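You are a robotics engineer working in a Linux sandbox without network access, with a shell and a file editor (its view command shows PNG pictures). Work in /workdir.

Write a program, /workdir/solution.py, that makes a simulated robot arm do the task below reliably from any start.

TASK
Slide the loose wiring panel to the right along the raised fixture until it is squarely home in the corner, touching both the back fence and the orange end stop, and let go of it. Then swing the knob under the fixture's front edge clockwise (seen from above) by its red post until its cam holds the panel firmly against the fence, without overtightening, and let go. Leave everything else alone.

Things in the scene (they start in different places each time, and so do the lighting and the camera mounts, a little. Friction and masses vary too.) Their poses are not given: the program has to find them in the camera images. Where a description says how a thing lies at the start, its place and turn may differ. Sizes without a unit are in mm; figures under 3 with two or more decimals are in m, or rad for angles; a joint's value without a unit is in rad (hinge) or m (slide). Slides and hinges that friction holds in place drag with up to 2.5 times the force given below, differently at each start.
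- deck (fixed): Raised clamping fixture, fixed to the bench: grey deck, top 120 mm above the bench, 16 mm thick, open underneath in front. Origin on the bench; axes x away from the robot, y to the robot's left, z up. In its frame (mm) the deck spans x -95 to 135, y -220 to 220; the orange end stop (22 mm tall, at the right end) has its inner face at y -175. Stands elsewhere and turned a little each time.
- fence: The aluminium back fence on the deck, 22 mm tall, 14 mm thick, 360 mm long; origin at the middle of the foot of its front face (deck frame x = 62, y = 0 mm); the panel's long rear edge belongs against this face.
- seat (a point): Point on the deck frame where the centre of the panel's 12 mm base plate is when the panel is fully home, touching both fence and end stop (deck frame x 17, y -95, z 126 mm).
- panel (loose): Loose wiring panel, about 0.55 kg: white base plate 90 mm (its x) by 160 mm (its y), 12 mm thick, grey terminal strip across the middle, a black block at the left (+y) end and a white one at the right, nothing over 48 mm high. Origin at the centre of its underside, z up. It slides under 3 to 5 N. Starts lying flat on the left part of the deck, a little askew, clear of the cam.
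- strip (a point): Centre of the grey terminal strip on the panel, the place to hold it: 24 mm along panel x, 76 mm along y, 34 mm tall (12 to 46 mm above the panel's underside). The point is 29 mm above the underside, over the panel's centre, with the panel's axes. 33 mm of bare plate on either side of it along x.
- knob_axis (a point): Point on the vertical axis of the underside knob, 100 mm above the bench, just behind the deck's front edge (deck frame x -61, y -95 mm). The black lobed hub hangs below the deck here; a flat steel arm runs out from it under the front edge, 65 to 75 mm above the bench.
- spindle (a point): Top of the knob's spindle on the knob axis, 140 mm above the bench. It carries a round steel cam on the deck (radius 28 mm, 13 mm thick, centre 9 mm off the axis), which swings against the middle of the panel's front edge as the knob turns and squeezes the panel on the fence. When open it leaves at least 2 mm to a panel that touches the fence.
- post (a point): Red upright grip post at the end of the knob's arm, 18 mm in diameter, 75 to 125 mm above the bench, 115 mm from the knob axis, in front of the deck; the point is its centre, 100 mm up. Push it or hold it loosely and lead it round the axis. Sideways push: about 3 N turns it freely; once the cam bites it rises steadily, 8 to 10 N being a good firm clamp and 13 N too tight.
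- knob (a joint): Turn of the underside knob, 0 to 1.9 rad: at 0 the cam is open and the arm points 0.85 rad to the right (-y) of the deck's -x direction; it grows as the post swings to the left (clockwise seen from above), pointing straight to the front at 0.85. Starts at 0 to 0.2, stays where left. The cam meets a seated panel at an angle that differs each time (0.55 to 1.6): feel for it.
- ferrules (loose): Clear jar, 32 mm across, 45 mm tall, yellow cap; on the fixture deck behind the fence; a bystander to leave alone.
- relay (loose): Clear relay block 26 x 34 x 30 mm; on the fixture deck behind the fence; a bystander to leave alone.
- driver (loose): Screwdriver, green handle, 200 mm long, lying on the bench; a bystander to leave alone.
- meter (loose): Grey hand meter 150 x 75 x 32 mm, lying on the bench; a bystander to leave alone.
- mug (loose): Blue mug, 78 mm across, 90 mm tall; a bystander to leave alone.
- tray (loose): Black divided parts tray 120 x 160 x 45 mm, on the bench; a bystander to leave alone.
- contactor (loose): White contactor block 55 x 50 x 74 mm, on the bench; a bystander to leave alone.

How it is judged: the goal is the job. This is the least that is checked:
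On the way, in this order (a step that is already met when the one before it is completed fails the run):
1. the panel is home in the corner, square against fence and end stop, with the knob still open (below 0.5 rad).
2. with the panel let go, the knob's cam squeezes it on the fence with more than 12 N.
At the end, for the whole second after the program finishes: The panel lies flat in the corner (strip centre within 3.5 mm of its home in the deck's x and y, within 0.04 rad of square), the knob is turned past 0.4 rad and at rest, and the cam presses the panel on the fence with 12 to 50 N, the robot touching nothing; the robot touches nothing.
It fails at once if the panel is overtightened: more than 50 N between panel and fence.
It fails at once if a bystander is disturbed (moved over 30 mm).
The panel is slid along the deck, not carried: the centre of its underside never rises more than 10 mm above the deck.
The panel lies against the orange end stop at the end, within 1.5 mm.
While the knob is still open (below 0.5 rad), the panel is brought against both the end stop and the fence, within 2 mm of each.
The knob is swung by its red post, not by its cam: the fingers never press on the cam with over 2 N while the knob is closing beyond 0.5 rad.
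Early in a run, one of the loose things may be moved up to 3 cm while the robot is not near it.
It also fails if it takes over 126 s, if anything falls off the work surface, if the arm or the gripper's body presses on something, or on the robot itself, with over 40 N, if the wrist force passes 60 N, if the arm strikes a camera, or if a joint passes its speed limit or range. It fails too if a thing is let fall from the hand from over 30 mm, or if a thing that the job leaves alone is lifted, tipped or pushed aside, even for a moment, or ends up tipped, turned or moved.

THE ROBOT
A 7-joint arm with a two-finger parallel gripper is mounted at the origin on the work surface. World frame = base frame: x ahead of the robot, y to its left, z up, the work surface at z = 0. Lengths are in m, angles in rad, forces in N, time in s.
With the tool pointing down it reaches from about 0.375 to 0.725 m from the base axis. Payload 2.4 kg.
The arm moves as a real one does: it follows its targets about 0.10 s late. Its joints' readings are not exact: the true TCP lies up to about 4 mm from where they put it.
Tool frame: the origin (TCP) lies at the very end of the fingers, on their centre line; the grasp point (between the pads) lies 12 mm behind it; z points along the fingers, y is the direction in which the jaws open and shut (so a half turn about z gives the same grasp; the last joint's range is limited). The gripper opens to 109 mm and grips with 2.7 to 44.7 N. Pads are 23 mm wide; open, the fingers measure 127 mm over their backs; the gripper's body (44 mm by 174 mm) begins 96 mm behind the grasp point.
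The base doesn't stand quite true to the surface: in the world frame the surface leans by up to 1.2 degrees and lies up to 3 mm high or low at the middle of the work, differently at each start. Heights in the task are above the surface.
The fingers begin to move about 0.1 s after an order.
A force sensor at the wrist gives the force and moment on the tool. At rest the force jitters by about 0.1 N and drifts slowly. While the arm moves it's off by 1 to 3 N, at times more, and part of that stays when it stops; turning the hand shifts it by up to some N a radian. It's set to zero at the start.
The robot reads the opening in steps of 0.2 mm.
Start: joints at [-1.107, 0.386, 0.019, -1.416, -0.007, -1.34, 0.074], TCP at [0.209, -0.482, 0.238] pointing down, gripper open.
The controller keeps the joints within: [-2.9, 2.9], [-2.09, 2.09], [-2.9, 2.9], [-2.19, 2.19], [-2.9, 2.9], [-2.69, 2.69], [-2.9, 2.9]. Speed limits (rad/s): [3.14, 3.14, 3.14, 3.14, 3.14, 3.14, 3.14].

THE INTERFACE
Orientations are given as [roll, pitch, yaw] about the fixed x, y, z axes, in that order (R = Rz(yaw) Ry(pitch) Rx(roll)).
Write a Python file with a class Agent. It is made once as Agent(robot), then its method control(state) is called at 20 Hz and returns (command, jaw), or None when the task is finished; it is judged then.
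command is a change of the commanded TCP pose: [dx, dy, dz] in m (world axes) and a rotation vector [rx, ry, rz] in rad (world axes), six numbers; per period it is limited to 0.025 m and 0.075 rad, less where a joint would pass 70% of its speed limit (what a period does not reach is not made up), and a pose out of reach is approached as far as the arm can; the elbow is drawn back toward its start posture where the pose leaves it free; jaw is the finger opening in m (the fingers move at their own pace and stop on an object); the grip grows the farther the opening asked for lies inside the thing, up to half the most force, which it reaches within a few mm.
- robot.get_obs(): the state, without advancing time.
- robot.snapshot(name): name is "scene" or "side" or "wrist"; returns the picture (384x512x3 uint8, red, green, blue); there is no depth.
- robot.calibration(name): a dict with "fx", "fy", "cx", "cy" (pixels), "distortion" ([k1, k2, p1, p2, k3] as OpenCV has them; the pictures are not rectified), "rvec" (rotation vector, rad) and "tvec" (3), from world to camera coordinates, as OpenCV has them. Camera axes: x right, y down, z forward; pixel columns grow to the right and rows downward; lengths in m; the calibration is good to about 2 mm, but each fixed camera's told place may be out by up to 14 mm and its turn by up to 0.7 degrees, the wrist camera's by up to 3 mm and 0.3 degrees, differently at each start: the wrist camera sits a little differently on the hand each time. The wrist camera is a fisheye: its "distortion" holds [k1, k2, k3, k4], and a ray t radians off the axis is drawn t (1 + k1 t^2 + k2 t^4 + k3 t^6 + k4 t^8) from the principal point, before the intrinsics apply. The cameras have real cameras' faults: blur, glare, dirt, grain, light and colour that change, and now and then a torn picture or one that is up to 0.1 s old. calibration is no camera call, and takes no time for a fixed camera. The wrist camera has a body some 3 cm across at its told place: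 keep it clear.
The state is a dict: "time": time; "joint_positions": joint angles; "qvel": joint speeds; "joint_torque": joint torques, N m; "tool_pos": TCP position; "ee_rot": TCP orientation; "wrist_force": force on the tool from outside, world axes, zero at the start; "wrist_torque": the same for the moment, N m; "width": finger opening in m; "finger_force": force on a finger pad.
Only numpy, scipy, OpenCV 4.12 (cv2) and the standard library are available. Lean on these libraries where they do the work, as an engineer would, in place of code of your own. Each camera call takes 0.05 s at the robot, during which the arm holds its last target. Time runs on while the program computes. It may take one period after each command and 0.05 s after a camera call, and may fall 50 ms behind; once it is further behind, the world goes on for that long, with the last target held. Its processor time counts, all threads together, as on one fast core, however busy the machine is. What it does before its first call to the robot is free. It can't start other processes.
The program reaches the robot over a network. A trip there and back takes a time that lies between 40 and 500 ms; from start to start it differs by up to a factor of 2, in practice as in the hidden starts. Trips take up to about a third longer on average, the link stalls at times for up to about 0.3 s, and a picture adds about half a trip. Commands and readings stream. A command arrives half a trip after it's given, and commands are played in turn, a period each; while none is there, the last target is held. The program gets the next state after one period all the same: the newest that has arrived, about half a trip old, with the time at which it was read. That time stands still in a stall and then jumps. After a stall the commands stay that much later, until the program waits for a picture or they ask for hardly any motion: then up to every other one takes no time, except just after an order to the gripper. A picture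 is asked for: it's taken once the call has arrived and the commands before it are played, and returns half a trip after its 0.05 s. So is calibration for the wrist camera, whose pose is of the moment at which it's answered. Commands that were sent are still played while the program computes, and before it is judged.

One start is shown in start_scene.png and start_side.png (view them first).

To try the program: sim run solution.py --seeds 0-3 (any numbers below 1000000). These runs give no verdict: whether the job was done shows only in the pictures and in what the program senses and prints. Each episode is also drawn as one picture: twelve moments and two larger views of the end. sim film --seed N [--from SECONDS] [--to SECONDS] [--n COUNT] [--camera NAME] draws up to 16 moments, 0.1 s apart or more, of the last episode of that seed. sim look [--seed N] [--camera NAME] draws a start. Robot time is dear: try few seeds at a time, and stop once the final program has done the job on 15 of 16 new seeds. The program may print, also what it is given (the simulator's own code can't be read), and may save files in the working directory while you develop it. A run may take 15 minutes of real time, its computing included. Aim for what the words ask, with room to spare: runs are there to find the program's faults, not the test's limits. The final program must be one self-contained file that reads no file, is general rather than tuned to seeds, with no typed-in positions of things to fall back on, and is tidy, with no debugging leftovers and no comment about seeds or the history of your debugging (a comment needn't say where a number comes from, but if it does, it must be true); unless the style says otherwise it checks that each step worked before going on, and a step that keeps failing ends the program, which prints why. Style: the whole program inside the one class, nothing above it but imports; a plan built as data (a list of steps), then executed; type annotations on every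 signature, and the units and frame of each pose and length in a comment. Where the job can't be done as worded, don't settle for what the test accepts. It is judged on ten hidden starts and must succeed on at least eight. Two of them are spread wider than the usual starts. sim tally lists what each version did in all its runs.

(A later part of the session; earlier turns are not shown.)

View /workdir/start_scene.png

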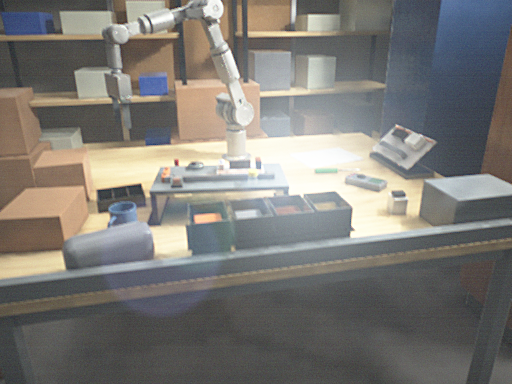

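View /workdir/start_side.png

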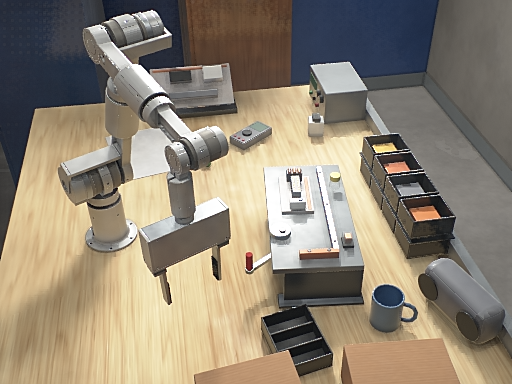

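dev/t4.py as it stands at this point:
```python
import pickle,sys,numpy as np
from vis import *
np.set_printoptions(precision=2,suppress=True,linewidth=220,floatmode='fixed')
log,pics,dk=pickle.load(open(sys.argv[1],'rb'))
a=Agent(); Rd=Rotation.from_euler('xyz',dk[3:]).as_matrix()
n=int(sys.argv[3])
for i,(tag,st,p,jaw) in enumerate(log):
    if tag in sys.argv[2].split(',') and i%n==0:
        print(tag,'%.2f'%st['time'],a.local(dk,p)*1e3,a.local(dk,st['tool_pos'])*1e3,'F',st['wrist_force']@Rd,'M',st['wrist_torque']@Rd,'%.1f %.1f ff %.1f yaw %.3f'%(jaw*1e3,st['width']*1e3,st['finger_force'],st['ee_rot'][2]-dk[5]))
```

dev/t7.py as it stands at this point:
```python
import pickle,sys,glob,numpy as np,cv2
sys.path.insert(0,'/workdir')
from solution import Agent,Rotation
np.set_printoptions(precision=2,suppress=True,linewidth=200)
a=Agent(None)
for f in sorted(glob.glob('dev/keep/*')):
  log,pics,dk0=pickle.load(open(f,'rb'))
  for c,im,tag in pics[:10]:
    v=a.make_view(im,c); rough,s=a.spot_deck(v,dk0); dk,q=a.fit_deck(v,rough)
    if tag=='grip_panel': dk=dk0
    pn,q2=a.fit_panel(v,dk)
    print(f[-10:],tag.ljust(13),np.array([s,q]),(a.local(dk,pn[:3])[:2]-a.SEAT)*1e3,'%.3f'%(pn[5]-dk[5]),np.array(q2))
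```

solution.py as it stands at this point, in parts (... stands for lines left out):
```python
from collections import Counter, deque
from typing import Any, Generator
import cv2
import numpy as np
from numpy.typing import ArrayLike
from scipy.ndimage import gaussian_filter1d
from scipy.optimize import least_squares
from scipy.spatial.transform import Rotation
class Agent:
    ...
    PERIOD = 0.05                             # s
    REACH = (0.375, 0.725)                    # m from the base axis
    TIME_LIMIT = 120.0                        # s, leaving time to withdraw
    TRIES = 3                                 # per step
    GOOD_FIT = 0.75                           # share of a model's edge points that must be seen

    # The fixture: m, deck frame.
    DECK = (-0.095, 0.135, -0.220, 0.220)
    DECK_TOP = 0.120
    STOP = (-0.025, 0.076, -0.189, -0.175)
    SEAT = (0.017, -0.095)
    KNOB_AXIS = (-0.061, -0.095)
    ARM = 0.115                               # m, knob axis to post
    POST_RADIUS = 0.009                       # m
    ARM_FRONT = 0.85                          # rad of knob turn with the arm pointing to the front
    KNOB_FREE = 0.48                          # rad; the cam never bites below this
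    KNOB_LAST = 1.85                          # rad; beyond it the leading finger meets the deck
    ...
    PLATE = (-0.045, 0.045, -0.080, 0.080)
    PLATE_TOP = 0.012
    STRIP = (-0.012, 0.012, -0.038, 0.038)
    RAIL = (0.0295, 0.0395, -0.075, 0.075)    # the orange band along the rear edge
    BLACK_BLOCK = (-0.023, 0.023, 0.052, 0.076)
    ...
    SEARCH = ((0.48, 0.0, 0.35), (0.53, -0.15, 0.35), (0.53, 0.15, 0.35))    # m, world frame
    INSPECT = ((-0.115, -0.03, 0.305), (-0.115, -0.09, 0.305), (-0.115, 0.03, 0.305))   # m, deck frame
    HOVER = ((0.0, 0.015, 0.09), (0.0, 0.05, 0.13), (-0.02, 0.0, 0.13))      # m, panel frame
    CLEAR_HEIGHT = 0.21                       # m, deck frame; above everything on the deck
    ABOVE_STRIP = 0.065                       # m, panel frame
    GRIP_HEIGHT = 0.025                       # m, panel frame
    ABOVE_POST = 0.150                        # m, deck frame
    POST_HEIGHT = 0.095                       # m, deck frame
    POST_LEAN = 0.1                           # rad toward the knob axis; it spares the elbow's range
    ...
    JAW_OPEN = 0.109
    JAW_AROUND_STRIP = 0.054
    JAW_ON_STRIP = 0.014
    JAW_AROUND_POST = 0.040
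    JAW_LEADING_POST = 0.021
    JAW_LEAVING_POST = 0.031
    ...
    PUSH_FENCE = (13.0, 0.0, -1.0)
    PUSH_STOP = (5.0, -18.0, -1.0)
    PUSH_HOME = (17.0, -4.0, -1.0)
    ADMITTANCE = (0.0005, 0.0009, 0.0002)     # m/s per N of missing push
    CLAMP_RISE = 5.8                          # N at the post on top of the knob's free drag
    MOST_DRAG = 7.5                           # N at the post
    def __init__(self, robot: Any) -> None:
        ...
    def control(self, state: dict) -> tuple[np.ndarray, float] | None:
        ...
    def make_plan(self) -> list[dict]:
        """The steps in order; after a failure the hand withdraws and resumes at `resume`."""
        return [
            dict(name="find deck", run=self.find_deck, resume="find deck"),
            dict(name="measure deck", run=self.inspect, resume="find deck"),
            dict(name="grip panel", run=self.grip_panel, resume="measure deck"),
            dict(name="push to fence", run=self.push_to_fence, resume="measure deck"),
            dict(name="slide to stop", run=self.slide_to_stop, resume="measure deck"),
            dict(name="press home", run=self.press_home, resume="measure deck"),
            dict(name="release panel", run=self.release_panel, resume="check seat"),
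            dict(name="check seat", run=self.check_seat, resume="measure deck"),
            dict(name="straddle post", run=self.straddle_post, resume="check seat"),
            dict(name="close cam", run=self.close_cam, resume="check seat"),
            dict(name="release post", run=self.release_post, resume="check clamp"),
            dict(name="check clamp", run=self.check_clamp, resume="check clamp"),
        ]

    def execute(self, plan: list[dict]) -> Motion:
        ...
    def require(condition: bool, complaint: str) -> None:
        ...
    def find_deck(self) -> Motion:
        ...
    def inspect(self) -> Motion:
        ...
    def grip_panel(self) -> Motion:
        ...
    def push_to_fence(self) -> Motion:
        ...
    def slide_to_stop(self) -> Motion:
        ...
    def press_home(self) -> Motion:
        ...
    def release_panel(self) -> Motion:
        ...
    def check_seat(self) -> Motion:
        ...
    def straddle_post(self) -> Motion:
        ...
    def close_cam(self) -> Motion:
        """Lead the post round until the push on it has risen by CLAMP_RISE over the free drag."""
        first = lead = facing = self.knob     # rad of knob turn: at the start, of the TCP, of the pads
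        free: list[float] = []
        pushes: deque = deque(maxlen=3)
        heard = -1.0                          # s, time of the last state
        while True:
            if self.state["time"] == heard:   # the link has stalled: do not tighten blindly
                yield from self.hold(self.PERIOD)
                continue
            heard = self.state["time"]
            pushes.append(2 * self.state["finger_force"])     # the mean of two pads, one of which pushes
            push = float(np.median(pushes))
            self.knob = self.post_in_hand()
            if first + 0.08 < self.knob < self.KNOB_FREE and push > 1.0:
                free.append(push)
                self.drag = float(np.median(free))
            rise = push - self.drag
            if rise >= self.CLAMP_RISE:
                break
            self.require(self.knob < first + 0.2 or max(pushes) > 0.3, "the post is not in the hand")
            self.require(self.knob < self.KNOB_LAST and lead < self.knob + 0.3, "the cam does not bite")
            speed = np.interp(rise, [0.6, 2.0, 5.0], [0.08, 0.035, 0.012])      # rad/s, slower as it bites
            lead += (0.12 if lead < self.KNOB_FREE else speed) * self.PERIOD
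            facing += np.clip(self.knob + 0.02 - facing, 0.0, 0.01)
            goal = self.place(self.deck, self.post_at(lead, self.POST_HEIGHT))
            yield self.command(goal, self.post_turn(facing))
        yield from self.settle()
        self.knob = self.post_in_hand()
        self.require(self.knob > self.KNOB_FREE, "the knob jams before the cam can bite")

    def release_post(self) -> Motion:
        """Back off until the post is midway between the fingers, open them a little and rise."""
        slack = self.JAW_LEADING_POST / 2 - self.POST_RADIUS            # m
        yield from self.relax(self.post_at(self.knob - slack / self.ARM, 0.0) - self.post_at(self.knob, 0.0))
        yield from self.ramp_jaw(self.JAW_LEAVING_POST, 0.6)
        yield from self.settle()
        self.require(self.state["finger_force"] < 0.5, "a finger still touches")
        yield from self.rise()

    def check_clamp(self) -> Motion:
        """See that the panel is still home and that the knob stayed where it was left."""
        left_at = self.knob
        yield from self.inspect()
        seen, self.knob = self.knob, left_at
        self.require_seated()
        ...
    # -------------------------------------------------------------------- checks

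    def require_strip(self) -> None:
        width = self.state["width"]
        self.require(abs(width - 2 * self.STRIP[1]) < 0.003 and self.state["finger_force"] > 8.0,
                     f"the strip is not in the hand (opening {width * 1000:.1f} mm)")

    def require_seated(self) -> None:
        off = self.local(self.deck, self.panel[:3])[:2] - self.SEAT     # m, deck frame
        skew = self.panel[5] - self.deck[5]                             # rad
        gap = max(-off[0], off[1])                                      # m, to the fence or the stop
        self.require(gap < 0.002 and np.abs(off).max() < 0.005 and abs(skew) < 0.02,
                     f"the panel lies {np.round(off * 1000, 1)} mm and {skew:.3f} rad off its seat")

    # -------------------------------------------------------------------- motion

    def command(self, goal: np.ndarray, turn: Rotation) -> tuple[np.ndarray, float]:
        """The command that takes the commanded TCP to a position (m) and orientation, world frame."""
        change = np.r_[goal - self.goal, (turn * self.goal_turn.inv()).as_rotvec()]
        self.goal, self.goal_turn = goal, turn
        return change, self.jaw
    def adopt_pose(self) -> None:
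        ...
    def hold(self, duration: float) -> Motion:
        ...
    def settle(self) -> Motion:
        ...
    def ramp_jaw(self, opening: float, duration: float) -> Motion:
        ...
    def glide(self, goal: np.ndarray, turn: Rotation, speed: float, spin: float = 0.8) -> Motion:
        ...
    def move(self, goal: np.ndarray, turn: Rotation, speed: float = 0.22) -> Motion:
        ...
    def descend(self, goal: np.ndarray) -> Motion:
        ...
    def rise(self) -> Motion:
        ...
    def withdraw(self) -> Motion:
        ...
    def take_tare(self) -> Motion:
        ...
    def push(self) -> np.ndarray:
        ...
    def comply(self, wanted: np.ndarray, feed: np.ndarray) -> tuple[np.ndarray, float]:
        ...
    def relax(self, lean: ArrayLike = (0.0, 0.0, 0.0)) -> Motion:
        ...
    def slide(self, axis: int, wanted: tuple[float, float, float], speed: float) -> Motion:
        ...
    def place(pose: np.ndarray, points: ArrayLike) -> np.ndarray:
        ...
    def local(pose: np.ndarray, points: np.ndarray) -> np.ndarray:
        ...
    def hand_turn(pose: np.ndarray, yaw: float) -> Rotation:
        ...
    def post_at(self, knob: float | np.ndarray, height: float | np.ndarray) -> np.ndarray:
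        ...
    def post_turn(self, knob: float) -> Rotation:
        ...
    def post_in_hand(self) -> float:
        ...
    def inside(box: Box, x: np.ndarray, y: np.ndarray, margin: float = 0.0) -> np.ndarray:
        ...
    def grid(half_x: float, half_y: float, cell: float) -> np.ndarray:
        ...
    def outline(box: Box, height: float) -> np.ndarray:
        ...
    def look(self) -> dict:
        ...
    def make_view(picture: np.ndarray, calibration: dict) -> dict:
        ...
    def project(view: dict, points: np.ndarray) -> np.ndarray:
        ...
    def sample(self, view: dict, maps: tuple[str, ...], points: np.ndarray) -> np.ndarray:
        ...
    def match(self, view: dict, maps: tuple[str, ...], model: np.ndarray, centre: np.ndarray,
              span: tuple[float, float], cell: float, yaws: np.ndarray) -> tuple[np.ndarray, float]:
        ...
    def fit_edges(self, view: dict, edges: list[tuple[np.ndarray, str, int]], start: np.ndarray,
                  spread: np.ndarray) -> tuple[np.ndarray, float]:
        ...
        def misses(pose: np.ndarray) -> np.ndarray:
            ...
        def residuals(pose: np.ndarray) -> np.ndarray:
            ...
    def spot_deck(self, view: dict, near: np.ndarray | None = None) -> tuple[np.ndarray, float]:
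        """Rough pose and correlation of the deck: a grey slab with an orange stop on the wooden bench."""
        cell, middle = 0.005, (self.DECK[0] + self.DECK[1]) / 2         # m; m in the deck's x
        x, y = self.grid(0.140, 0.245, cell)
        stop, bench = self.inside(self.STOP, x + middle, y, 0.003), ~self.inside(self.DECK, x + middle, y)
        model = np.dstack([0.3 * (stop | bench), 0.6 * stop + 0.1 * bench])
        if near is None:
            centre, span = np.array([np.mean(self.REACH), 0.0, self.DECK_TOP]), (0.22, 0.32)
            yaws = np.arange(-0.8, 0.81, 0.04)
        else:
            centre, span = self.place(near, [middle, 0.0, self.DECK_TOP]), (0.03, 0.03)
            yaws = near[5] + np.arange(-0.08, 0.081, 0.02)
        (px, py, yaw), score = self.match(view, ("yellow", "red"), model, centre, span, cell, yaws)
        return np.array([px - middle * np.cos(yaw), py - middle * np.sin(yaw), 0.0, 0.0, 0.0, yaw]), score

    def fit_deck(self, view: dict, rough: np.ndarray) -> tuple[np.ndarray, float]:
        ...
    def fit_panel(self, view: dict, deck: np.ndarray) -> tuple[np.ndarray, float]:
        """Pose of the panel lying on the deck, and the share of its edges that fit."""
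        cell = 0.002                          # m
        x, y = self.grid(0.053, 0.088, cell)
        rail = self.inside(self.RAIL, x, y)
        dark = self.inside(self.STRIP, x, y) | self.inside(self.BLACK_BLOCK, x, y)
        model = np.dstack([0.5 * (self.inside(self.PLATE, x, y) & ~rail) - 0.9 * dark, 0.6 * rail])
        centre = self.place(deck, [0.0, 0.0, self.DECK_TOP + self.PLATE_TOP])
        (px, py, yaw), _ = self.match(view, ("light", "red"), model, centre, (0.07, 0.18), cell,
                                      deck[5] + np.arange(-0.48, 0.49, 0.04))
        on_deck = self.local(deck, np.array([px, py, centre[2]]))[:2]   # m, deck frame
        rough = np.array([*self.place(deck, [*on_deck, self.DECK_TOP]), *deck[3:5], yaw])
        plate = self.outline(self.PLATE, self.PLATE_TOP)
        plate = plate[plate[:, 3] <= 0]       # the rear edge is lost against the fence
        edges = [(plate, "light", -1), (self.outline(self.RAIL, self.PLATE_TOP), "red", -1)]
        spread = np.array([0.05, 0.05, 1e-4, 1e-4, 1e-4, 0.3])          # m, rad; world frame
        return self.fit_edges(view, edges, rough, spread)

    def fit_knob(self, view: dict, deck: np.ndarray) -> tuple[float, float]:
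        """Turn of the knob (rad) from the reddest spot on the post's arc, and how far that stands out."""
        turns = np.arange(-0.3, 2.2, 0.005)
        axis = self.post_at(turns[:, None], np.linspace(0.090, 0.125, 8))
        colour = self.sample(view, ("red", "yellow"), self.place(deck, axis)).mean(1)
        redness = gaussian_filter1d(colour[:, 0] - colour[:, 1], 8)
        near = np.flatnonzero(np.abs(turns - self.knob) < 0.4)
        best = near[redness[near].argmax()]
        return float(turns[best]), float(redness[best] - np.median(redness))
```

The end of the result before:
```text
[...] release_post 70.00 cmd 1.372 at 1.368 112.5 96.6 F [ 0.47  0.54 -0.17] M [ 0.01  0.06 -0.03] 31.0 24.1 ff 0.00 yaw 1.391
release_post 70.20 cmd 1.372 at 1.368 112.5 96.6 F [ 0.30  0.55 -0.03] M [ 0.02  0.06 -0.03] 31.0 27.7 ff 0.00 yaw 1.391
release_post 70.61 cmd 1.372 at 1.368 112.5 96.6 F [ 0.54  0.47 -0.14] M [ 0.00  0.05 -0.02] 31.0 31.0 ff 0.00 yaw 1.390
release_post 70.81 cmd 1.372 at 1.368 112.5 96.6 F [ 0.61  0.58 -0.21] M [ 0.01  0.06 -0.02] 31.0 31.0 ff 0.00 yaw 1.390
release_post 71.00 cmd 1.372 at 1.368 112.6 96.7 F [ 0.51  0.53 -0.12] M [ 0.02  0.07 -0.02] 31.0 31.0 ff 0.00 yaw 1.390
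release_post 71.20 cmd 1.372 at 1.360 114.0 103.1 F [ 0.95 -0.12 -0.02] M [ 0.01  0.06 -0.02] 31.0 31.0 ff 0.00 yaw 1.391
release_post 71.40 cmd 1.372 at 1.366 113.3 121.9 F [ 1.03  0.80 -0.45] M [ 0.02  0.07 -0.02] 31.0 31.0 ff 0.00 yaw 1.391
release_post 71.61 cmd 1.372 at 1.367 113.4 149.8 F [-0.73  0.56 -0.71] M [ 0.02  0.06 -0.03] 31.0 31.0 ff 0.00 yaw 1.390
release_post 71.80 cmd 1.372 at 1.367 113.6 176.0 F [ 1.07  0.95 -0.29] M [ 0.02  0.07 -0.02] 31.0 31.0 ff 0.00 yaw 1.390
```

```bash
cd /workdir; cp dev/r_* dev/keep; python3 dev/t4.py dev/r_586046.pkl slide_to_stop,press_home,release_panel 6 | tail -26; cat > dev/t9.py <<'E'
import pickle,sys,glob,numpy as np,cv2
sys.path.insert(0,'/workdir')
from solution import *
np.set_printoptions(precision=2,suppress=True,linewidth=200)
a=Agent(None); out=[]
for f in sorted(glob.glob('dev/keep/*')):
  log,pics,dk0=pickle.load(open(f,'rb'))
  for c,im,tag in pics[:5]:
    if not tag.startswith('check'): continue
    v=a.make_view(im,c); rough,s=a.spot_deck(v,dk0); dk,q=a.fit_deck(v,rough); pn,q2=a.fit_panel(v,dk)
    y,x=np.meshgrid(np.arange(-.205,-.16,.0001),np.arange(-.022,-.005,.001))
    p=a.sample(v,('red','light'),a.place(dk,np.dstack([x,y,x*0+.142]))).mean(0); g=gaussian_filter1d(p,5,axis=0,order=1); Y=y[0]*1e3
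    print(f[-10:],tag.ljust(13),(a.local(dk,pn[:3])[:2]-a.SEAT)*1e3,'stop outer %.1f'%Y[g[:,0].argmax()])
    if tag=='check_clamp':
        x,y=np.meshgrid(np.arange(.08,-.06,-.0004),np.arange(-.13,-.21,-.0004),indexing='ij')
        o=cv2.remap(im[:,:,::-1].copy(),a.project(v,a.place(dk,np.dstack([x,y,x*0+.132]))).astype('f4'),None,cv2.INTER_CUBIC); o=cv2.convertScaleAbs(o,alpha=130/o.mean()); cv2.putText(o,f[-10:-4],(3,12),0,.45,(0,255,0)); out.append(o)
cv2.imwrite('dev/a.png',np.hstack(out))
E
python3 dev/t9.py
```

View /workdir/dev/a.png

```text
slide_to_stop 33.42 [ 18.20 -86.58 146.85] [ 18.82 -60.95 145.81] F [-6.51  9.94  4.77] M [ 1.87  0.89 -0.06] 14.0 23.9 ff 22.4 yaw -1.566
slide_to_stop 33.71 [ 18.03 -94.08 146.85] [ 18.75 -68.37 145.83] F [-6.80  9.49  4.52] M [ 1.86  0.86 -0.06] 14.0 23.9 ff 22.4 yaw -1.566
slide_to_stop 34.02 [ 17.85 -99.85 146.89] [ 18.67 -76.37 145.84] F [-7.02  9.22  4.93] M [ 1.88  0.87 -0.06] 14.0 23.9 ff 22.4 yaw -1.566
slide_to_stop 34.33 [  17.69 -102.21  146.89] [ 18.59 -84.16 145.86] F [-6.72  9.82  5.65] M [ 1.88  0.86 -0.06] 14.0 23.9 ff 22.4 yaw -1.566
slide_to_stop 34.63 [  17.52 -104.56  146.89] [ 18.58 -89.22 145.87] F [-6.57  9.45  4.76] M [ 1.85  0.82 -0.05] 14.0 23.9 ff 22.4 yaw -1.567
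slide_to_stop 34.93 [  17.43 -106.83  146.89] [ 18.55 -91.05 145.87] F [-5.87 10.54  4.88] M [ 2.03  0.78 -0.05] 14.0 23.9 ff 22.4 yaw -1.567
slide_to_stop 35.21 [  17.42 -108.42  146.90] [ 18.66 -91.13 145.87] F [-5.47 13.32  4.57] M [ 2.45  0.74 -0.13] 14.0 23.9 ff 22.4 yaw -1.568
slide_to_stop 35.53 [  17.48 -109.38  146.90] [ 18.70 -91.22 145.86] F [-4.99 15.30  4.69] M [ 2.94  0.72 -0.15] 14.0 23.9 ff 22.3 yaw -1.567
press_home 35.83 [  17.87 -107.56  146.77] [ 18.71 -91.26 145.86] F [-5.06 16.44  4.76] M [ 3.15  0.75 -0.18] 14.0 23.9 ff 22.3 yaw -1.567
press_home 36.12 [ 19.38 -99.41 146.29] [ 18.71 -91.28 145.86] F [-5.31 16.86  5.02] M [ 3.24  0.76 -0.20] 14.0 23.9 ff 22.3 yaw -1.567
press_home 36.42 [ 20.61 -92.77 145.89] [ 18.74 -91.27 145.86] F [-5.06 14.13  3.92] M [ 2.74  0.69 -0.08] 14.0 23.9 ff 22.3 yaw -1.568
press_home 36.71 [ 20.70 -92.24 145.86] [ 18.78 -91.30 145.92] F [-6.50  5.18  2.80] M [ 1.36  0.85 -0.00] 14.0 23.9 ff 22.4 yaw -1.569
press_home 37.40 [ 20.93 -92.34 145.89] [ 18.80 -91.40 145.94] F [-8.59  2.08  4.57] M [0.65 1.28 0.04] 14.0 23.9 ff 22.4 yaw -1.571
press_home 37.70 [ 22.28 -92.91 146.10] [ 18.80 -91.41 145.94] F [-8.56  2.12  4.39] M [0.65 1.28 0.04] 14.0 23.9 ff 22.4 yaw -1.571
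press_home 38.01 [ 23.57 -93.50 146.31] [ 18.82 -91.41 145.99] F [-9.73  2.26  5.09] M [0.66 1.48 0.04] 14.0 23.9 ff 22.4 yaw -1.571
press_home 38.31 [ 24.55 -94.05 146.57] [ 18.85 -91.42 146.10] F [-11.68   2.22   5.77] M [0.65 1.89 0.01] 14.0 23.9 ff 22.4 yaw -1.571
press_home 38.62 [ 25.27 -94.49 146.89] [ 18.89 -91.43 146.21] F [-13.51   3.01   6.93] M [0.84 2.29 0.00] 14.0 23.9 ff 22.4 yaw -1.571
press_home 38.91 [ 25.73 -94.73 147.26] [ 18.92 -91.44 146.30] F [-14.88   3.41   7.26] M [ 0.89  2.56 -0.01] 14.0 23.9 ff 22.4 yaw -1.571
release_panel 39.22 [ 19.27 -92.55 146.37] [ 18.96 -91.44 146.40] F [-15.65   3.76   7.23] M [ 0.94  2.73 -0.02] 14.0 23.9 ff 22.4 yaw -1.571
release_panel 39.43 [ 18.93 -92.43 146.33] [ 18.96 -91.43 146.44] F [-15.79   3.77   6.90] M [ 0.95  2.77 -0.02] 14.0 23.9 ff 22.4 yaw -1.571
release_panel 40.17 [ 18.93 -92.43 146.33] [ 18.77 -91.44 145.88] F [-8.69  2.14  7.37] M [0.63 1.30 0.01] 17.6 23.9 ff 22.4 yaw -1.571
release_panel 40.47 [ 18.93 -92.43 146.33] [ 18.77 -91.44 145.88] F [-8.55  2.27  7.19] M [ 0.64  1.30 -0.00] 39.5 23.9 ff 22.4 yaw -1.571
release_panel 40.77 [ 18.93 -92.43 146.33] [ 18.80 -91.58 145.57] F [-6.78  2.24  2.77] M [ 0.35  1.19 -0.01] 54.0 24.3 ff 2.9 yaw -1.574
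release_panel 41.48 [ 18.93 -92.43 146.33] [ 21.13 -93.50 146.47] F [-0.53  0.10  0.12] M [ 0.00 -0.00 -0.01] 54.0 54.1 ff 0.0 yaw -1.571
release_panel 41.77 [ 18.91 -92.48 164.40] [ 20.98 -93.10 146.54] F [-0.78 -0.03  0.09] M [ 0.01 -0.01 -0.01] 54.0 54.1 ff 0.0 yaw -1.570
release_panel 42.06 [ 18.87 -92.58 203.21] [ 20.33 -93.19 146.85] F [-0.51  0.58  0.09] M [ 0.01 -0.02 -0.00] 54.0 54.1 ff 0.0 yaw -1.570
515035.pkl check_seat    [0.4  0.68] stop outer -193.6
515035.pkl check_clamp   [0.68 0.58] stop outer -193.6
531077.pkl check_seat    [0.21 0.61] stop outer -193.9
531077.pkl check_clamp   [0.32 0.85] stop outer -193.6
565001.pkl check_seat    [-0.03 -1.4 ] stop outer -194.5
565001.pkl check_clamp   [-0.06 -1.27] stop outer -194.1
580072.pkl check_seat    [ 1.7  -0.56] stop outer -193.0
580072.pkl check_seat    [ 1.74 -0.57] stop outer -193.0
584079.pkl check_seat    [ 1.76 -0.08] stop outer -193.3
584079.pkl check_clamp   [1.84 0.02] stop outer -192.6
586046.pkl check_seat    [0.47 1.13] stop outer -192.3
586046.pkl check_clamp   [0.59 1.6 ] stop outer -192.3
604037.pkl check_seat    [ 1.37 -0.02] stop outer -193.8
604037.pkl check_clamp   [1.35 0.09] stop outer -193.9
620159.pkl check_seat    [0.22 0.3 ] stop outer -192.7
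620159.pkl check_clamp   [0.51 0.22] stop outer -192.6
632031.pkl check_seat    [ 0.46 -1.25] stop outer -193.7
632031.pkl check_clamp   [ 0.59 -0.89] stop outer -193.6
```

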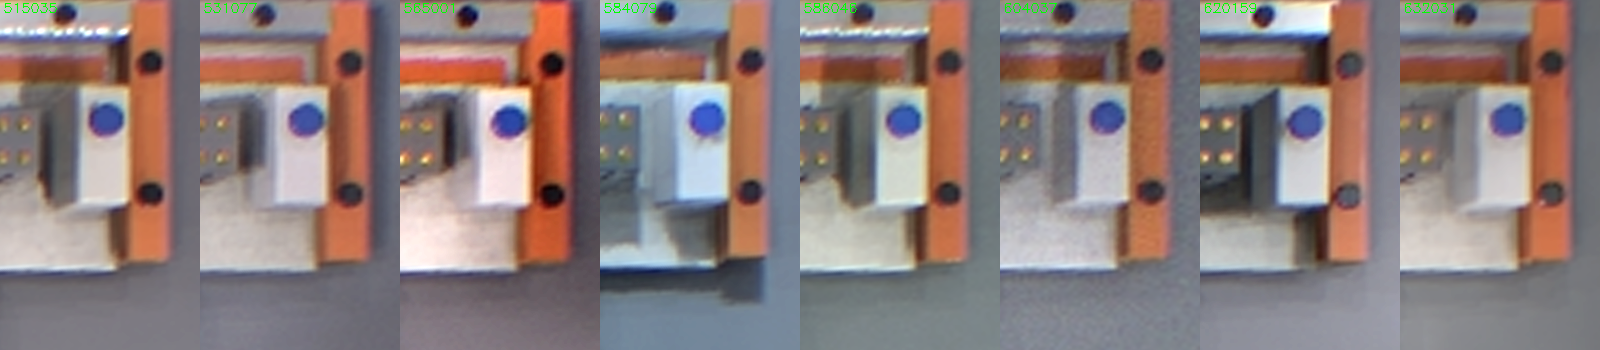

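```bash
cd /workdir; cat > dev/ed6.py <<'E'
s=open('solution.py').read()
def rep(a,b,n=1):
    global s
    assert s.count(a)==n,a
    s=s.replace(a,b)
a=s.index("    def require_seated"); b=s.index("    # -------------------------------------------------------------------- motion")
s=s[:a]+'''    def require_seated(self) -> None:
        """Contact was felt; this catches a panel that has shifted since, as far as the camera can."""
        off = self.local(self.deck, self.panel[:3])[:2] - self.SEAT     # m, deck frame
        skew = self.panel[5] - self.deck[5]                             # rad
        gap = max(-off[0], off[1])                                      # m, to the fence or the stop
        print(f"The panel is seen {np.round(off * 1000, 1)} mm and {skew:.3f} rad from its seat.")
        self.require(gap < 0.003 and np.abs(off).max() < 0.005 and abs(skew) < 0.02, "the panel is not home")

'''+s[b:]
rep('''"the knob jams before the cam can bite")
''','''"the knob jams before the cam can bite")
        print(f"The cam is closed at {self.knob:.2f} rad with {2 * self.state['finger_force']:.1f} N "
              f"on the post, of which {self.drag:.1f} N is drag.")
''')
rep("STOP = (-0.025, 0.076, -0.189, -0.175)","STOP = (-0.025, 0.076, -0.191, -0.175)")
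open('solution.py','w').write(s)
E
python3 dev/ed6.py; sed -n 1,400p solution.py; awk 'length>112' solution.py
```

```text
from collections import Counter, deque
from typing import Any, Generator

import cv2
import numpy as np
from numpy.typing import ArrayLike
from scipy.ndimage import gaussian_filter1d
from scipy.optimize import least_squares
from scipy.spatial.transform import Rotation


class Agent:
    """Slides the wiring panel into the fixture's corner and clamps it with the cam knob.

    Lengths are in m, angles in rad, forces in N and times in s. A pose is
    [x, y, z, roll, pitch, yaw] in the world frame. A box is (x0, x1, y0, y1) in the frame named.
    Every step is a generator that yields one command per period and raises RuntimeError if
    its check fails.
    """

    Motion = Generator[tuple[np.ndarray, float], None, None]
    Box = tuple[float, float, float, float]

    # The robot.
    PERIOD = 0.05                             # s
    REACH = (0.375, 0.725)                    # m from the base axis
    TIME_LIMIT = 120.0                        # s, leaving time to withdraw
    TRIES = 3                                 # per step
    GOOD_FIT = 0.75                           # share of a model's edge points that must be seen

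    # The fixture: m, deck frame.
    DECK = (-0.095, 0.135, -0.220, 0.220)
    DECK_TOP = 0.120
    STOP = (-0.025, 0.076, -0.191, -0.175)
    SEAT = (0.017, -0.095)
    KNOB_AXIS = (-0.061, -0.095)
    ARM = 0.115                               # m, knob axis to post
    POST_RADIUS = 0.009                       # m
    ARM_FRONT = 0.85                          # rad of knob turn with the arm pointing to the front
    KNOB_FREE = 0.48                          # rad; the cam never bites below this
    KNOB_LAST = 1.85                          # rad; beyond it the leading finger meets the deck

    # The panel: m, panel frame.
    PLATE = (-0.045, 0.045, -0.080, 0.080)
    PLATE_TOP = 0.012
    STRIP = (-0.012, 0.012, -0.038, 0.038)
    RAIL = (0.0295, 0.0395, -0.075, 0.075)    # the orange band along the rear edge
    BLACK_BLOCK = (-0.023, 0.023, 0.052, 0.076)

    # Places of the TCP.
    SEARCH = ((0.48, 0.0, 0.35), (0.53, -0.15, 0.35), (0.53, 0.15, 0.35))    # m, world frame
    INSPECT = ((-0.115, -0.03, 0.305), (-0.115, -0.09, 0.305), (-0.115, 0.03, 0.305))   # m, deck frame
    HOVER = ((0.0, 0.015, 0.09), (0.0, 0.05, 0.13), (-0.02, 0.0, 0.13))      # m, panel frame
    CLEAR_HEIGHT = 0.21                       # m, deck frame; above everything on the deck
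    ABOVE_STRIP = 0.065                       # m, panel frame
    GRIP_HEIGHT = 0.025                       # m, panel frame
    ABOVE_POST = 0.150                        # m, deck frame
    POST_HEIGHT = 0.095                       # m, deck frame
    POST_LEAN = 0.1                           # rad toward the knob axis; it spares the elbow's range

    # Finger openings, m.
    JAW_OPEN = 0.109
    JAW_AROUND_STRIP = 0.054
    JAW_ON_STRIP = 0.014
    JAW_AROUND_POST = 0.040
    JAW_LEADING_POST = 0.021
    JAW_LEAVING_POST = 0.031

    # Pushes of the hand: N, deck frame. The arm gives way by about 1 mm per N sideways.
    PUSH_FENCE = (13.0, 0.0, -1.0)
    PUSH_STOP = (5.0, -18.0, -1.0)
    PUSH_HOME = (17.0, -4.0, -1.0)
    ADMITTANCE = (0.0005, 0.0009, 0.0002)     # m/s per N of missing push
    CLAMP_RISE = 5.8                          # N at the post on top of the knob's free drag
    MOST_DRAG = 7.5                           # N at the post

    def __init__(self, robot: Any) -> None:
        self.robot = robot
        self.state: dict = {}
        self.goal = np.zeros(3)               # commanded TCP position: m, world frame
        self.goal_turn = Rotation.identity()  # commanded TCP orientation, world frame
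        self.jaw = self.JAW_OPEN              # commanded opening, m
        self.tare = np.zeros(3)               # wrist force with the hand free: N, world frame
        self.deck: np.ndarray | None = None   # pose of the deck
        self.panel = np.zeros(6)              # pose of the panel
        self.knob = 0.0                       # turn of the knob, rad
        self.drag = self.MOST_DRAG            # push on the post that turns the free knob, N
        self.program = self.execute(self.make_plan())

    def control(self, state: dict) -> tuple[np.ndarray, float] | None:
        self.state = state
        return next(self.program, None)

    # ---------------------------------------------------------------------- plan

    def make_plan(self) -> list[dict]:
        """The steps in order; after a failure the hand withdraws and resumes at `resume`."""
        return [
            dict(name="find deck", run=self.find_deck, resume="find deck"),
            dict(name="measure deck", run=self.inspect, resume="find deck"),
            dict(name="grip panel", run=self.grip_panel, resume="measure deck"),
            dict(name="push to fence", run=self.push_to_fence, resume="measure deck"),
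            dict(name="slide to stop", run=self.slide_to_stop, resume="measure deck"),
            dict(name="press home", run=self.press_home, resume="measure deck"),
            dict(name="release panel", run=self.release_panel, resume="check seat"),
            dict(name="check seat", run=self.check_seat, resume="measure deck"),
            dict(name="straddle post", run=self.straddle_post, resume="check seat"),
            dict(name="close cam", run=self.close_cam, resume="check seat"),
            dict(name="release post", run=self.release_post, resume="check clamp"),
            dict(name="check clamp", run=self.check_clamp, resume="check clamp"),
        ]

    def execute(self, plan: list[dict]) -> Motion:
        """Run the plan until it is done, a step has failed too often or the time is up."""
        names = [step["name"] for step in plan]
        failures: Counter = Counter()
        self.adopt_pose()
        index = 0
        while index < len(plan):
            step = plan[index]
            try:
                for command in step["run"]():
                    self.require(self.state["time"] < self.TIME_LIMIT, "the time is up")
                    yield command
                index += 1
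            except RuntimeError as error:
                print(f"{step['name']} failed: {error}")
                failures[index] += 1
                yield from self.withdraw()
                if failures[index] >= self.TRIES or self.state["time"] >= self.TIME_LIMIT:
                    print(f"Giving up at '{step['name']}': {error}")
                    return
                index = names.index(step["resume"])
        print("Done: the panel is home and clamped.")

    @staticmethod
    def require(condition: bool, complaint: str) -> None:
        if not condition:
            raise RuntimeError(complaint)

    # --------------------------------------------------------------------- steps

    def find_deck(self) -> Motion:
        """Look down from above the middle of the reach, then to either side, for the deck."""
        for spot in self.SEARCH:
            yield from self.move(np.array(spot), self.hand_turn(np.zeros(6), 0.0))
            deck, score = self.spot_deck(self.look())
            if score > 0.45:
                self.deck = deck
                return
        raise RuntimeError("no deck in sight")

    def inspect(self) -> Motion:
        """Measure deck, panel and knob in one picture, from places where no finger hides the post."""
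        self.jaw = self.JAW_AROUND_POST
        for spot in self.INSPECT:
            yield from self.move(self.place(self.deck, spot), self.hand_turn(self.deck, 0.0))
            view = self.look()
            deck, deck_share = self.fit_deck(view, self.spot_deck(view, self.deck)[0])
            panel, panel_share = self.fit_panel(view, deck)
            knob, contrast = self.fit_knob(view, deck)
            if min(deck_share, panel_share) > self.GOOD_FIT and contrast > 0.25:
                self.deck, self.panel, self.knob = deck, panel, knob
                return
        raise RuntimeError(f"poor fit: deck {deck_share:.2f}, panel {panel_share:.2f}, post {contrast:.2f}")

    def grip_panel(self) -> Motion:
        """Find the panel again from right above it and take it by the terminal strip."""
        self.require(self.knob < self.KNOB_FREE, "the knob is not open")
        self.jaw = self.JAW_OPEN
        for spot in self.HOVER:
            yield from self.move(self.place(self.panel, spot), self.hand_turn(self.panel, -np.pi / 2))
            panel, share = self.fit_panel(self.look(), self.deck)
            if share > self.GOOD_FIT:
                break
        else:
            raise RuntimeError("the panel is not recognised from above")
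        self.jaw = self.JAW_AROUND_STRIP
        turn = self.hand_turn(panel, -np.pi / 2)
        yield from self.move(self.place(panel, [0.0, 0.0, self.ABOVE_STRIP]), turn, 0.08)
        yield from self.descend(self.place(panel, [0.0, 0.0, self.GRIP_HEIGHT]))
        yield from self.take_tare()
        yield from self.ramp_jaw(self.JAW_ON_STRIP, 0.7)
        yield from self.settle()
        self.require_strip()

    def push_to_fence(self) -> Motion:
        """Turn the panel square to the deck and push it back until the fence stops it."""
        yield from self.glide(self.goal, self.hand_turn(self.deck, -np.pi / 2), 0.05, 0.3)
        yield from self.slide(0, self.PUSH_FENCE, 0.010)

    def slide_to_stop(self) -> Motion:
        """Slide the panel along the fence, leaning on it lightly, until the end stop stops it."""
        yield from self.relax((0.0005, 0.0, -0.0005))
        yield from self.slide(1, self.PUSH_STOP, 0.025)

    def press_home(self) -> Motion:
        """Press the panel on the fence once more, leaning on the end stop lightly."""
        yield from self.relax((0.002, -0.001, 0.0))
        yield from self.slide(0, self.PUSH_HOME, 0.0)

    def release_panel(self) -> Motion:
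        """Take the strain out of the arm, open the fingers and rise."""
        yield from self.relax((0.0, -0.001, 0.0))
        yield from self.ramp_jaw(self.JAW_AROUND_STRIP, 0.6)
        yield from self.settle()
        self.require(self.state["width"] > self.JAW_AROUND_STRIP - 0.005, "the fingers did not open")
        yield from self.rise()

    def check_seat(self) -> Motion:
        """See that the panel is home, and where the post stands."""
        yield from self.inspect()
        self.require_seated()

    def straddle_post(self) -> Motion:
        """Lower the fingers on either side of the post and close them to a loose fit."""
        self.jaw = self.JAW_AROUND_POST
        above = self.place(self.deck, self.post_at(self.knob, self.ABOVE_POST))
        yield from self.move(above, self.post_turn(self.knob), 0.15)
        yield from self.descend(self.place(self.deck, self.post_at(self.knob, self.POST_HEIGHT)))
        yield from self.ramp_jaw(self.JAW_LEADING_POST, 0.5)
        yield from self.settle()
        self.require(self.state["width"] < self.JAW_LEADING_POST + 0.003, "the fingers are blocked")

    def close_cam(self) -> Motion:
        """Lead the post round until the push on it has risen by CLAMP_RISE over the free drag."""
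        first = lead = facing = self.knob     # rad of knob turn: at the start, of the TCP, of the pads
        free: list[float] = []
        pushes: deque = deque(maxlen=3)
        heard = -1.0                          # s, time of the last state
        while True:
            if self.state["time"] == heard:   # the link has stalled: do not tighten blindly
                yield from self.hold(self.PERIOD)
                continue
            heard = self.state["time"]
            pushes.append(2 * self.state["finger_force"])     # the mean of two pads, one of which pushes
            push = float(np.median(pushes))
            self.knob = self.post_in_hand()
            if first + 0.08 < self.knob < self.KNOB_FREE and push > 1.0:
                free.append(push)
                self.drag = float(np.median(free))
            rise = push - self.drag
            if rise >= self.CLAMP_RISE:
                break
            self.require(self.knob < first + 0.2 or max(pushes) > 0.3, "the post is not in the hand")
            self.require(self.knob < self.KNOB_LAST and lead < self.knob + 0.3, "the cam does not bite")
            speed = np.interp(rise, [0.6, 2.0, 5.0], [0.08, 0.035, 0.012])      # rad/s, slower as it bites
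            lead += (0.12 if lead < self.KNOB_FREE else speed) * self.PERIOD
            facing += np.clip(self.knob + 0.02 - facing, 0.0, 0.01)
            goal = self.place(self.deck, self.post_at(lead, self.POST_HEIGHT))
            yield self.command(goal, self.post_turn(facing))
        yield from self.settle()
        self.knob = self.post_in_hand()
        self.require(self.knob > self.KNOB_FREE, "the knob jams before the cam can bite")
        print(f"The cam is closed at {self.knob:.2f} rad with {2 * self.state['finger_force']:.1f} N "
              f"on the post, of which {self.drag:.1f} N is drag.")

    def release_post(self) -> Motion:
        """Back off until the post is midway between the fingers, open them a little and rise."""
        slack = self.JAW_LEADING_POST / 2 - self.POST_RADIUS            # m
        yield from self.relax(self.post_at(self.knob - slack / self.ARM, 0.0) - self.post_at(self.knob, 0.0))
        yield from self.ramp_jaw(self.JAW_LEAVING_POST, 0.6)
        yield from self.settle()
        self.require(self.state["finger_force"] < 0.5, "a finger still touches")
        yield from self.rise()

    def check_clamp(self) -> Motion:
        """See that the panel is still home and that the knob stayed where it was left."""
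        left_at = self.knob
        yield from self.inspect()
        seen, self.knob = self.knob, left_at
        self.require_seated()
        self.require(abs(seen - left_at) < 0.12, f"the knob stands at {seen:.2f}, not {left_at:.2f} rad")

    # -------------------------------------------------------------------- checks

    def require_strip(self) -> None:
        width = self.state["width"]
        self.require(abs(width - 2 * self.STRIP[1]) < 0.003 and self.state["finger_force"] > 8.0,
                     f"the strip is not in the hand (opening {width * 1000:.1f} mm)")

    def require_seated(self) -> None:
        """Contact was felt; this catches a panel that has shifted since, as far as the camera can."""
        off = self.local(self.deck, self.panel[:3])[:2] - self.SEAT     # m, deck frame
        skew = self.panel[5] - self.deck[5]                             # rad
        gap = max(-off[0], off[1])                                      # m, to the fence or the stop
        print(f"The panel is seen {np.round(off * 1000, 1)} mm and {skew:.3f} rad from its seat.")
        self.require(gap < 0.003 and np.abs(off).max() < 0.005 and abs(skew) < 0.02, "the panel is not home")

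    # -------------------------------------------------------------------- motion

    def command(self, goal: np.ndarray, turn: Rotation) -> tuple[np.ndarray, float]:
        """The command that takes the commanded TCP to a position (m) and orientation, world frame."""
        change = np.r_[goal - self.goal, (turn * self.goal_turn.inv()).as_rotvec()]
        self.goal, self.goal_turn = goal, turn
        return change, self.jaw

    def adopt_pose(self) -> None:
        """With the hand free and at rest, count further motion from where it really is."""
        self.goal = np.array(self.state["tool_pos"], float)
        self.goal_turn = Rotation.from_euler("xyz", self.state["ee_rot"])

    def hold(self, duration: float) -> Motion:
        for _ in range(round(duration / self.PERIOD)):
            yield np.zeros(6), self.jaw

    def settle(self) -> Motion:
        """Wait until all commands have been played and the joints have come to rest."""
        yield from self.hold(0.3)
        self.robot.calibration("wrist")       # is answered only after the queued commands
        speeds: deque = deque(maxlen=3)       # rad/s
        for command in self.hold(1.2):
            yield command
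            speeds.append(np.abs(self.state["qvel"]).max())
            if len(speeds) == speeds.maxlen and max(speeds) < 0.02:
                return

    def ramp_jaw(self, opening: float, duration: float) -> Motion:
        for jaw in np.linspace(self.jaw, opening, round(duration / self.PERIOD)):
            self.jaw = float(jaw)
            yield np.zeros(6), self.jaw

    def glide(self, goal: np.ndarray, turn: Rotation, speed: float, spin: float = 0.8) -> Motion:
        """Smooth straight motion to a world position (m) at a mean speed (m/s) and spin (rad/s)."""
        start, start_turn = self.goal, self.goal_turn
        rotation = (turn * start_turn.inv()).as_rotvec()
        duration = max(np.linalg.norm(goal - start) / speed, np.linalg.norm(rotation) / spin, 0.3)
        phases = np.linspace(0.0, np.pi, round(duration / self.PERIOD) + 1)[1:]
        for share in (1 - np.cos(phases)) / 2:
            yield self.command(start + share * (goal - start),
                               Rotation.from_rotvec(share * rotation) * start_turn)

    def move(self, goal: np.ndarray, turn: Rotation, speed: float = 0.22) -> Motion:
        """Move the free hand to a world position (m) and see that it arrives."""
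        for _ in range(self.TRIES):
            yield from self.glide(goal, turn, speed)
            yield from self.settle()
            self.adopt_pose()
            if np.linalg.norm(self.goal - goal) < 0.006 and (self.goal_turn * turn.inv()).magnitude() < 0.03:
                return
        raise RuntimeError(f"the hand does not reach {np.round(goal, 3)}")

    def descend(self, goal: np.ndarray) -> Motion:
        """Lower the hand slowly to a world position (m), stopping if it lands on something."""
        rest = self.state["wrist_force"][2]
        for command in self.glide(goal, self.goal_turn, 0.025):
            yield command
            self.require(self.state["wrist_force"][2] - rest < 7.0, "the fingers landed on something")
        yield from self.settle()
        self.require(self.state["wrist_force"][2] - rest < 7.0, "the fingers landed on something")

    def rise(self) -> Motion:
        """Lift the hand straight up until it is clear of the fixture."""
        lift = max(self.CLEAR_HEIGHT - self.local(self.deck, self.goal)[2], 0.0)
        yield from self.glide(self.goal + [0.0, 0.0, lift], self.goal_turn, 0.09)

    def withdraw(self) -> Motion:
        """After a failure: relax the arm, let go and rise."""
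        if self.deck is not None:
            yield from self.relax()
            yield from self.ramp_jaw(min(self.state["width"] + 0.016, self.JAW_OPEN), 0.5)
            yield from self.settle()
            yield from self.rise()

    def take_tare(self) -> Motion:
        readings = []
        for command in self.hold(0.25):
            yield command
            readings.append(self.state["wrist_force"])
        self.tare = np.mean(readings, 0)

    def push(self) -> np.ndarray:
        """Force that the hand exerts: N, deck frame."""
        return Rotation.from_euler("xyz", self.deck[3:]).inv().apply(self.tare - self.state["wrist_force"])

    def comply(self, wanted: np.ndarray, feed: np.ndarray) -> tuple[np.ndarray, float]:
        """One period of motion toward a wanted push (N), plus a feed (m/s); both in the deck frame."""
        velocity = np.clip(self.ADMITTANCE * (wanted - self.push()), -0.012, 0.012) + feed
        height = self.local(self.deck, self.state["tool_pos"])[2]       # m, deck frame
        ceiling = min(height + 0.001, self.DECK_TOP + self.GRIP_HEIGHT + 0.005)
        if self.local(self.deck, self.goal)[2] > ceiling:
            velocity[2] = min(velocity[2], 0.0)       # the panel stays on the deck
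        shift = Rotation.from_euler("xyz", self.deck[3:]).apply(velocity * self.PERIOD)
        return self.command(self.goal + shift, self.goal_turn)

    def relax(self, lean: ArrayLike = (0.0, 0.0, 0.0)) -> Motion:
        """Take the strain out of the arm: aim at where the hand is, plus a lean (m, deck frame)."""
        here = self.local(self.deck, self.state["tool_pos"])
        yield from self.glide(self.place(self.deck, here + lean), self.goal_turn, 0.02)
        yield from self.settle()

    def slide(self, axis: int, wanted: tuple[float, float, float], speed: float) -> Motion:
        """Slide the held panel along a deck axis until it stands still under a push (N, deck frame).

        Far from the seat it is fed at `speed` (m/s); near it only the missing push drives it.
        """
        sign, trail = np.sign(wanted[axis]), deque()
        deadline = self.state["time"] + 25.0
        while True:
            now, push = self.state["time"], self.push()
        return float(self.ARM_FRONT - np.arctan2(y, x) - (self.state["width"] / 2 - self.POST_RADIUS) / self.ARM)
```

```bash
cd /workdir; cat > dev/ed7.py <<'E'
s=open('solution.py').read()
def rep(a,b,n=1):
    global s
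    assert s.count(a)==n,a
    s=s.replace(a,b)
rep('''        print(f"The cam is closed at {self.knob:.2f} rad with {2 * self.state['finger_force']:.1f} N "
              f"on the post, of which {self.drag:.1f} N is drag.")
''','''        rise = 2 * self.state["finger_force"] - self.drag
        self.require(rise > self.CLAMP_RISE - 1.5, f"the push on the post has dropped to {rise:.1f} N over drag")
        print(f"The cam is closed at {self.knob:.2f} rad with {rise:.1f} N over a drag of {self.drag:.1f} N.")
'''.replace("the push on the post has dropped to","the push has dropped to"))
rep('''        return float(self.ARM_FRONT - np.arctan2(y, x) - (self.state["width"] / 2 - self.POST_RADIUS) / self.ARM)''',
'''        slack = self.state["width"] / 2 - self.POST_RADIUS              # m from the TCP to the post's axis
        return float(self.ARM_FRONT - np.arctan2(y, x) - slack / self.ARM)''')
rep("# rad; beyond it the leading finger meets the deck","# rad; about here the leading finger meets the deck")
def note(line,c):
    global s
    assert s.count(line+"\n")==1,line
    s=s.replace(line+"\n",line.ljust(max(72,len(line)+2))+"# "+c+"\n")
note("        yield from self.slide(0, self.PUSH_FENCE, 0.010)","along deck x, m/s")
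note("        yield from self.slide(1, self.PUSH_STOP, 0.025)","along deck y, m/s")
note("        yield from self.relax((0.0005, 0.0, -0.0005))","m, deck frame")
note("        yield from self.relax((0.002, -0.001, 0.0))","m, deck frame")
note("        yield from self.relax((0.0, -0.001, 0.0))","m, deck frame")
note('        width = self.state["width"]',"m")
note('        rest = self.state["wrist_force"][2]',"N, world frame")
note("        sign, trail = np.sign(wanted[axis]), deque()","trail: (time in s, way left in m)")
note("        turns = np.arange(-0.3, 2.2, 0.005)","rad")
note("        axis = self.post_at(turns[:, None], np.linspace(0.090, 0.125, 8))","m, deck frame")
rep("        if near is None:\n","        if near is None:                      # centre: m, world frame; span: m; yaws: rad, world frame\n")
rep("        centre = self.place(deck, [0.0, 0.0, self.DECK_TOP + self.PLATE_TOP])\n","        centre = self.place(deck, [0.0, 0.0, self.DECK_TOP + self.PLATE_TOP])     # m, world frame\n")
open('solution.py','w').write(s)
E
python3 dev/ed7.py; awk 'length>112' solution.py; cat > dev/inj.txt <<'E'
    n1=0;n2=0
    def check_seat(s):
        yield from super().check_seat()
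        s.n1+=1; s.require(s.n1>1,'injected')
    def close_cam(s):
        s.n2+=1
        for c in super().close_cam():
            yield c
            s.require(s.n2>1 or s.knob<.6,'injected')
E
rm dev/r_*; cat solution.py dev/wrap.txt dev/inj.txt > dev/run.py; sim run dev/run.py --seeds 9
```

```text
seed 9: ran (118.19 s, 2.01 s of it while the program computed)
  peaks (forces smoothed over 0.04 s; joint_speed as a share of its limit): {'wrist_N': 19.73, 'joint_speed': 0.47}
  printed:
      see deck [ 0.532  0.077 -0.005 -0.002  0.005  0.116] panel [-17.9 200.2] 0.097 knob 0.030 q [0.76 0.72 1.   0.97 0.64]
    22.8 push to fence tcp [ 17.7 105.1 144.5] push [10.7  1.1 -3.1]
    34.3 slide to stop tcp [ 15.8 -94.8 144.8] push [  7.7 -15.9  -4.6]
    37.3 press home tcp [ 15.8 -95.  144.8] push [14.5 -6.  -4.9]
      see deck [ 0.532  0.078 -0.004 -0.002  0.005  0.117] panel [0.2 0.5] -0.000 knob 0.030 q [0.94 0.68 1.   0.94 0.66]
    The panel is seen [0.2 0.5] mm and -0.000 rad from its seat.
    check seat failed: injected
      see deck [ 0.532  0.078 -0.004 -0.003  0.004  0.116] panel [ 0.4 -0.1] -0.000 knob 0.025 q [0.68 1.   0.94 0.67]
    62.5 push to fence tcp [ 15.8 -90.8 145.1] push [13.  -1.4 -7.4]
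    65.9 slide to stop tcp [ 15.8 -91.1 145. ] push [  5.3 -15.5  -2.4]
    69.3 press home tcp [ 15.9 -91.3 145.1] push [14.6 -2.6 -6.7]
      see deck [ 0.532  0.078 -0.004 -0.002  0.004  0.117] panel [0.2 0.2] -0.000 knob 0.030 q [0.85 0.68 1.   0.92 0.66]
    The panel is seen [0.2 0.2] mm and -0.000 rad from its seat.
    close cam failed: injected
      see deck [ 0.532  0.078 -0.004 -0.002  0.005  0.117] panel [0.3 0.6] -0.000 knob 0.615 q [0.68 1.   0.95 0.64]
    The panel is seen [0.3 0.6] mm and -0.000 rad from its seat.
    The cam is closed at 0.78 rad with 6.0 N over a drag of 4.0 N.
    109.9 close cam tcp [-176.3 -101.1   95. ] knob 0.784 drag 4.05 push 10.01
      see deck [ 0.532  0.078 -0.004 -0.001  0.004  0.118] panel [0.3 0.5] -0.002 knob 0.730 q [0.68 1.   0.95 0.49]
    The panel is seen [0.3 0.5] mm and -0.002 rad from its seat.
    115.2 check clamp tcp [-115.9  -28.8  305.4]
    Done: the panel is home and clamped.
    /workdir/dev/r_531077.pkl
seed 9 drawn, picture: /workdir/pics/film_22_9.png
1 run
```

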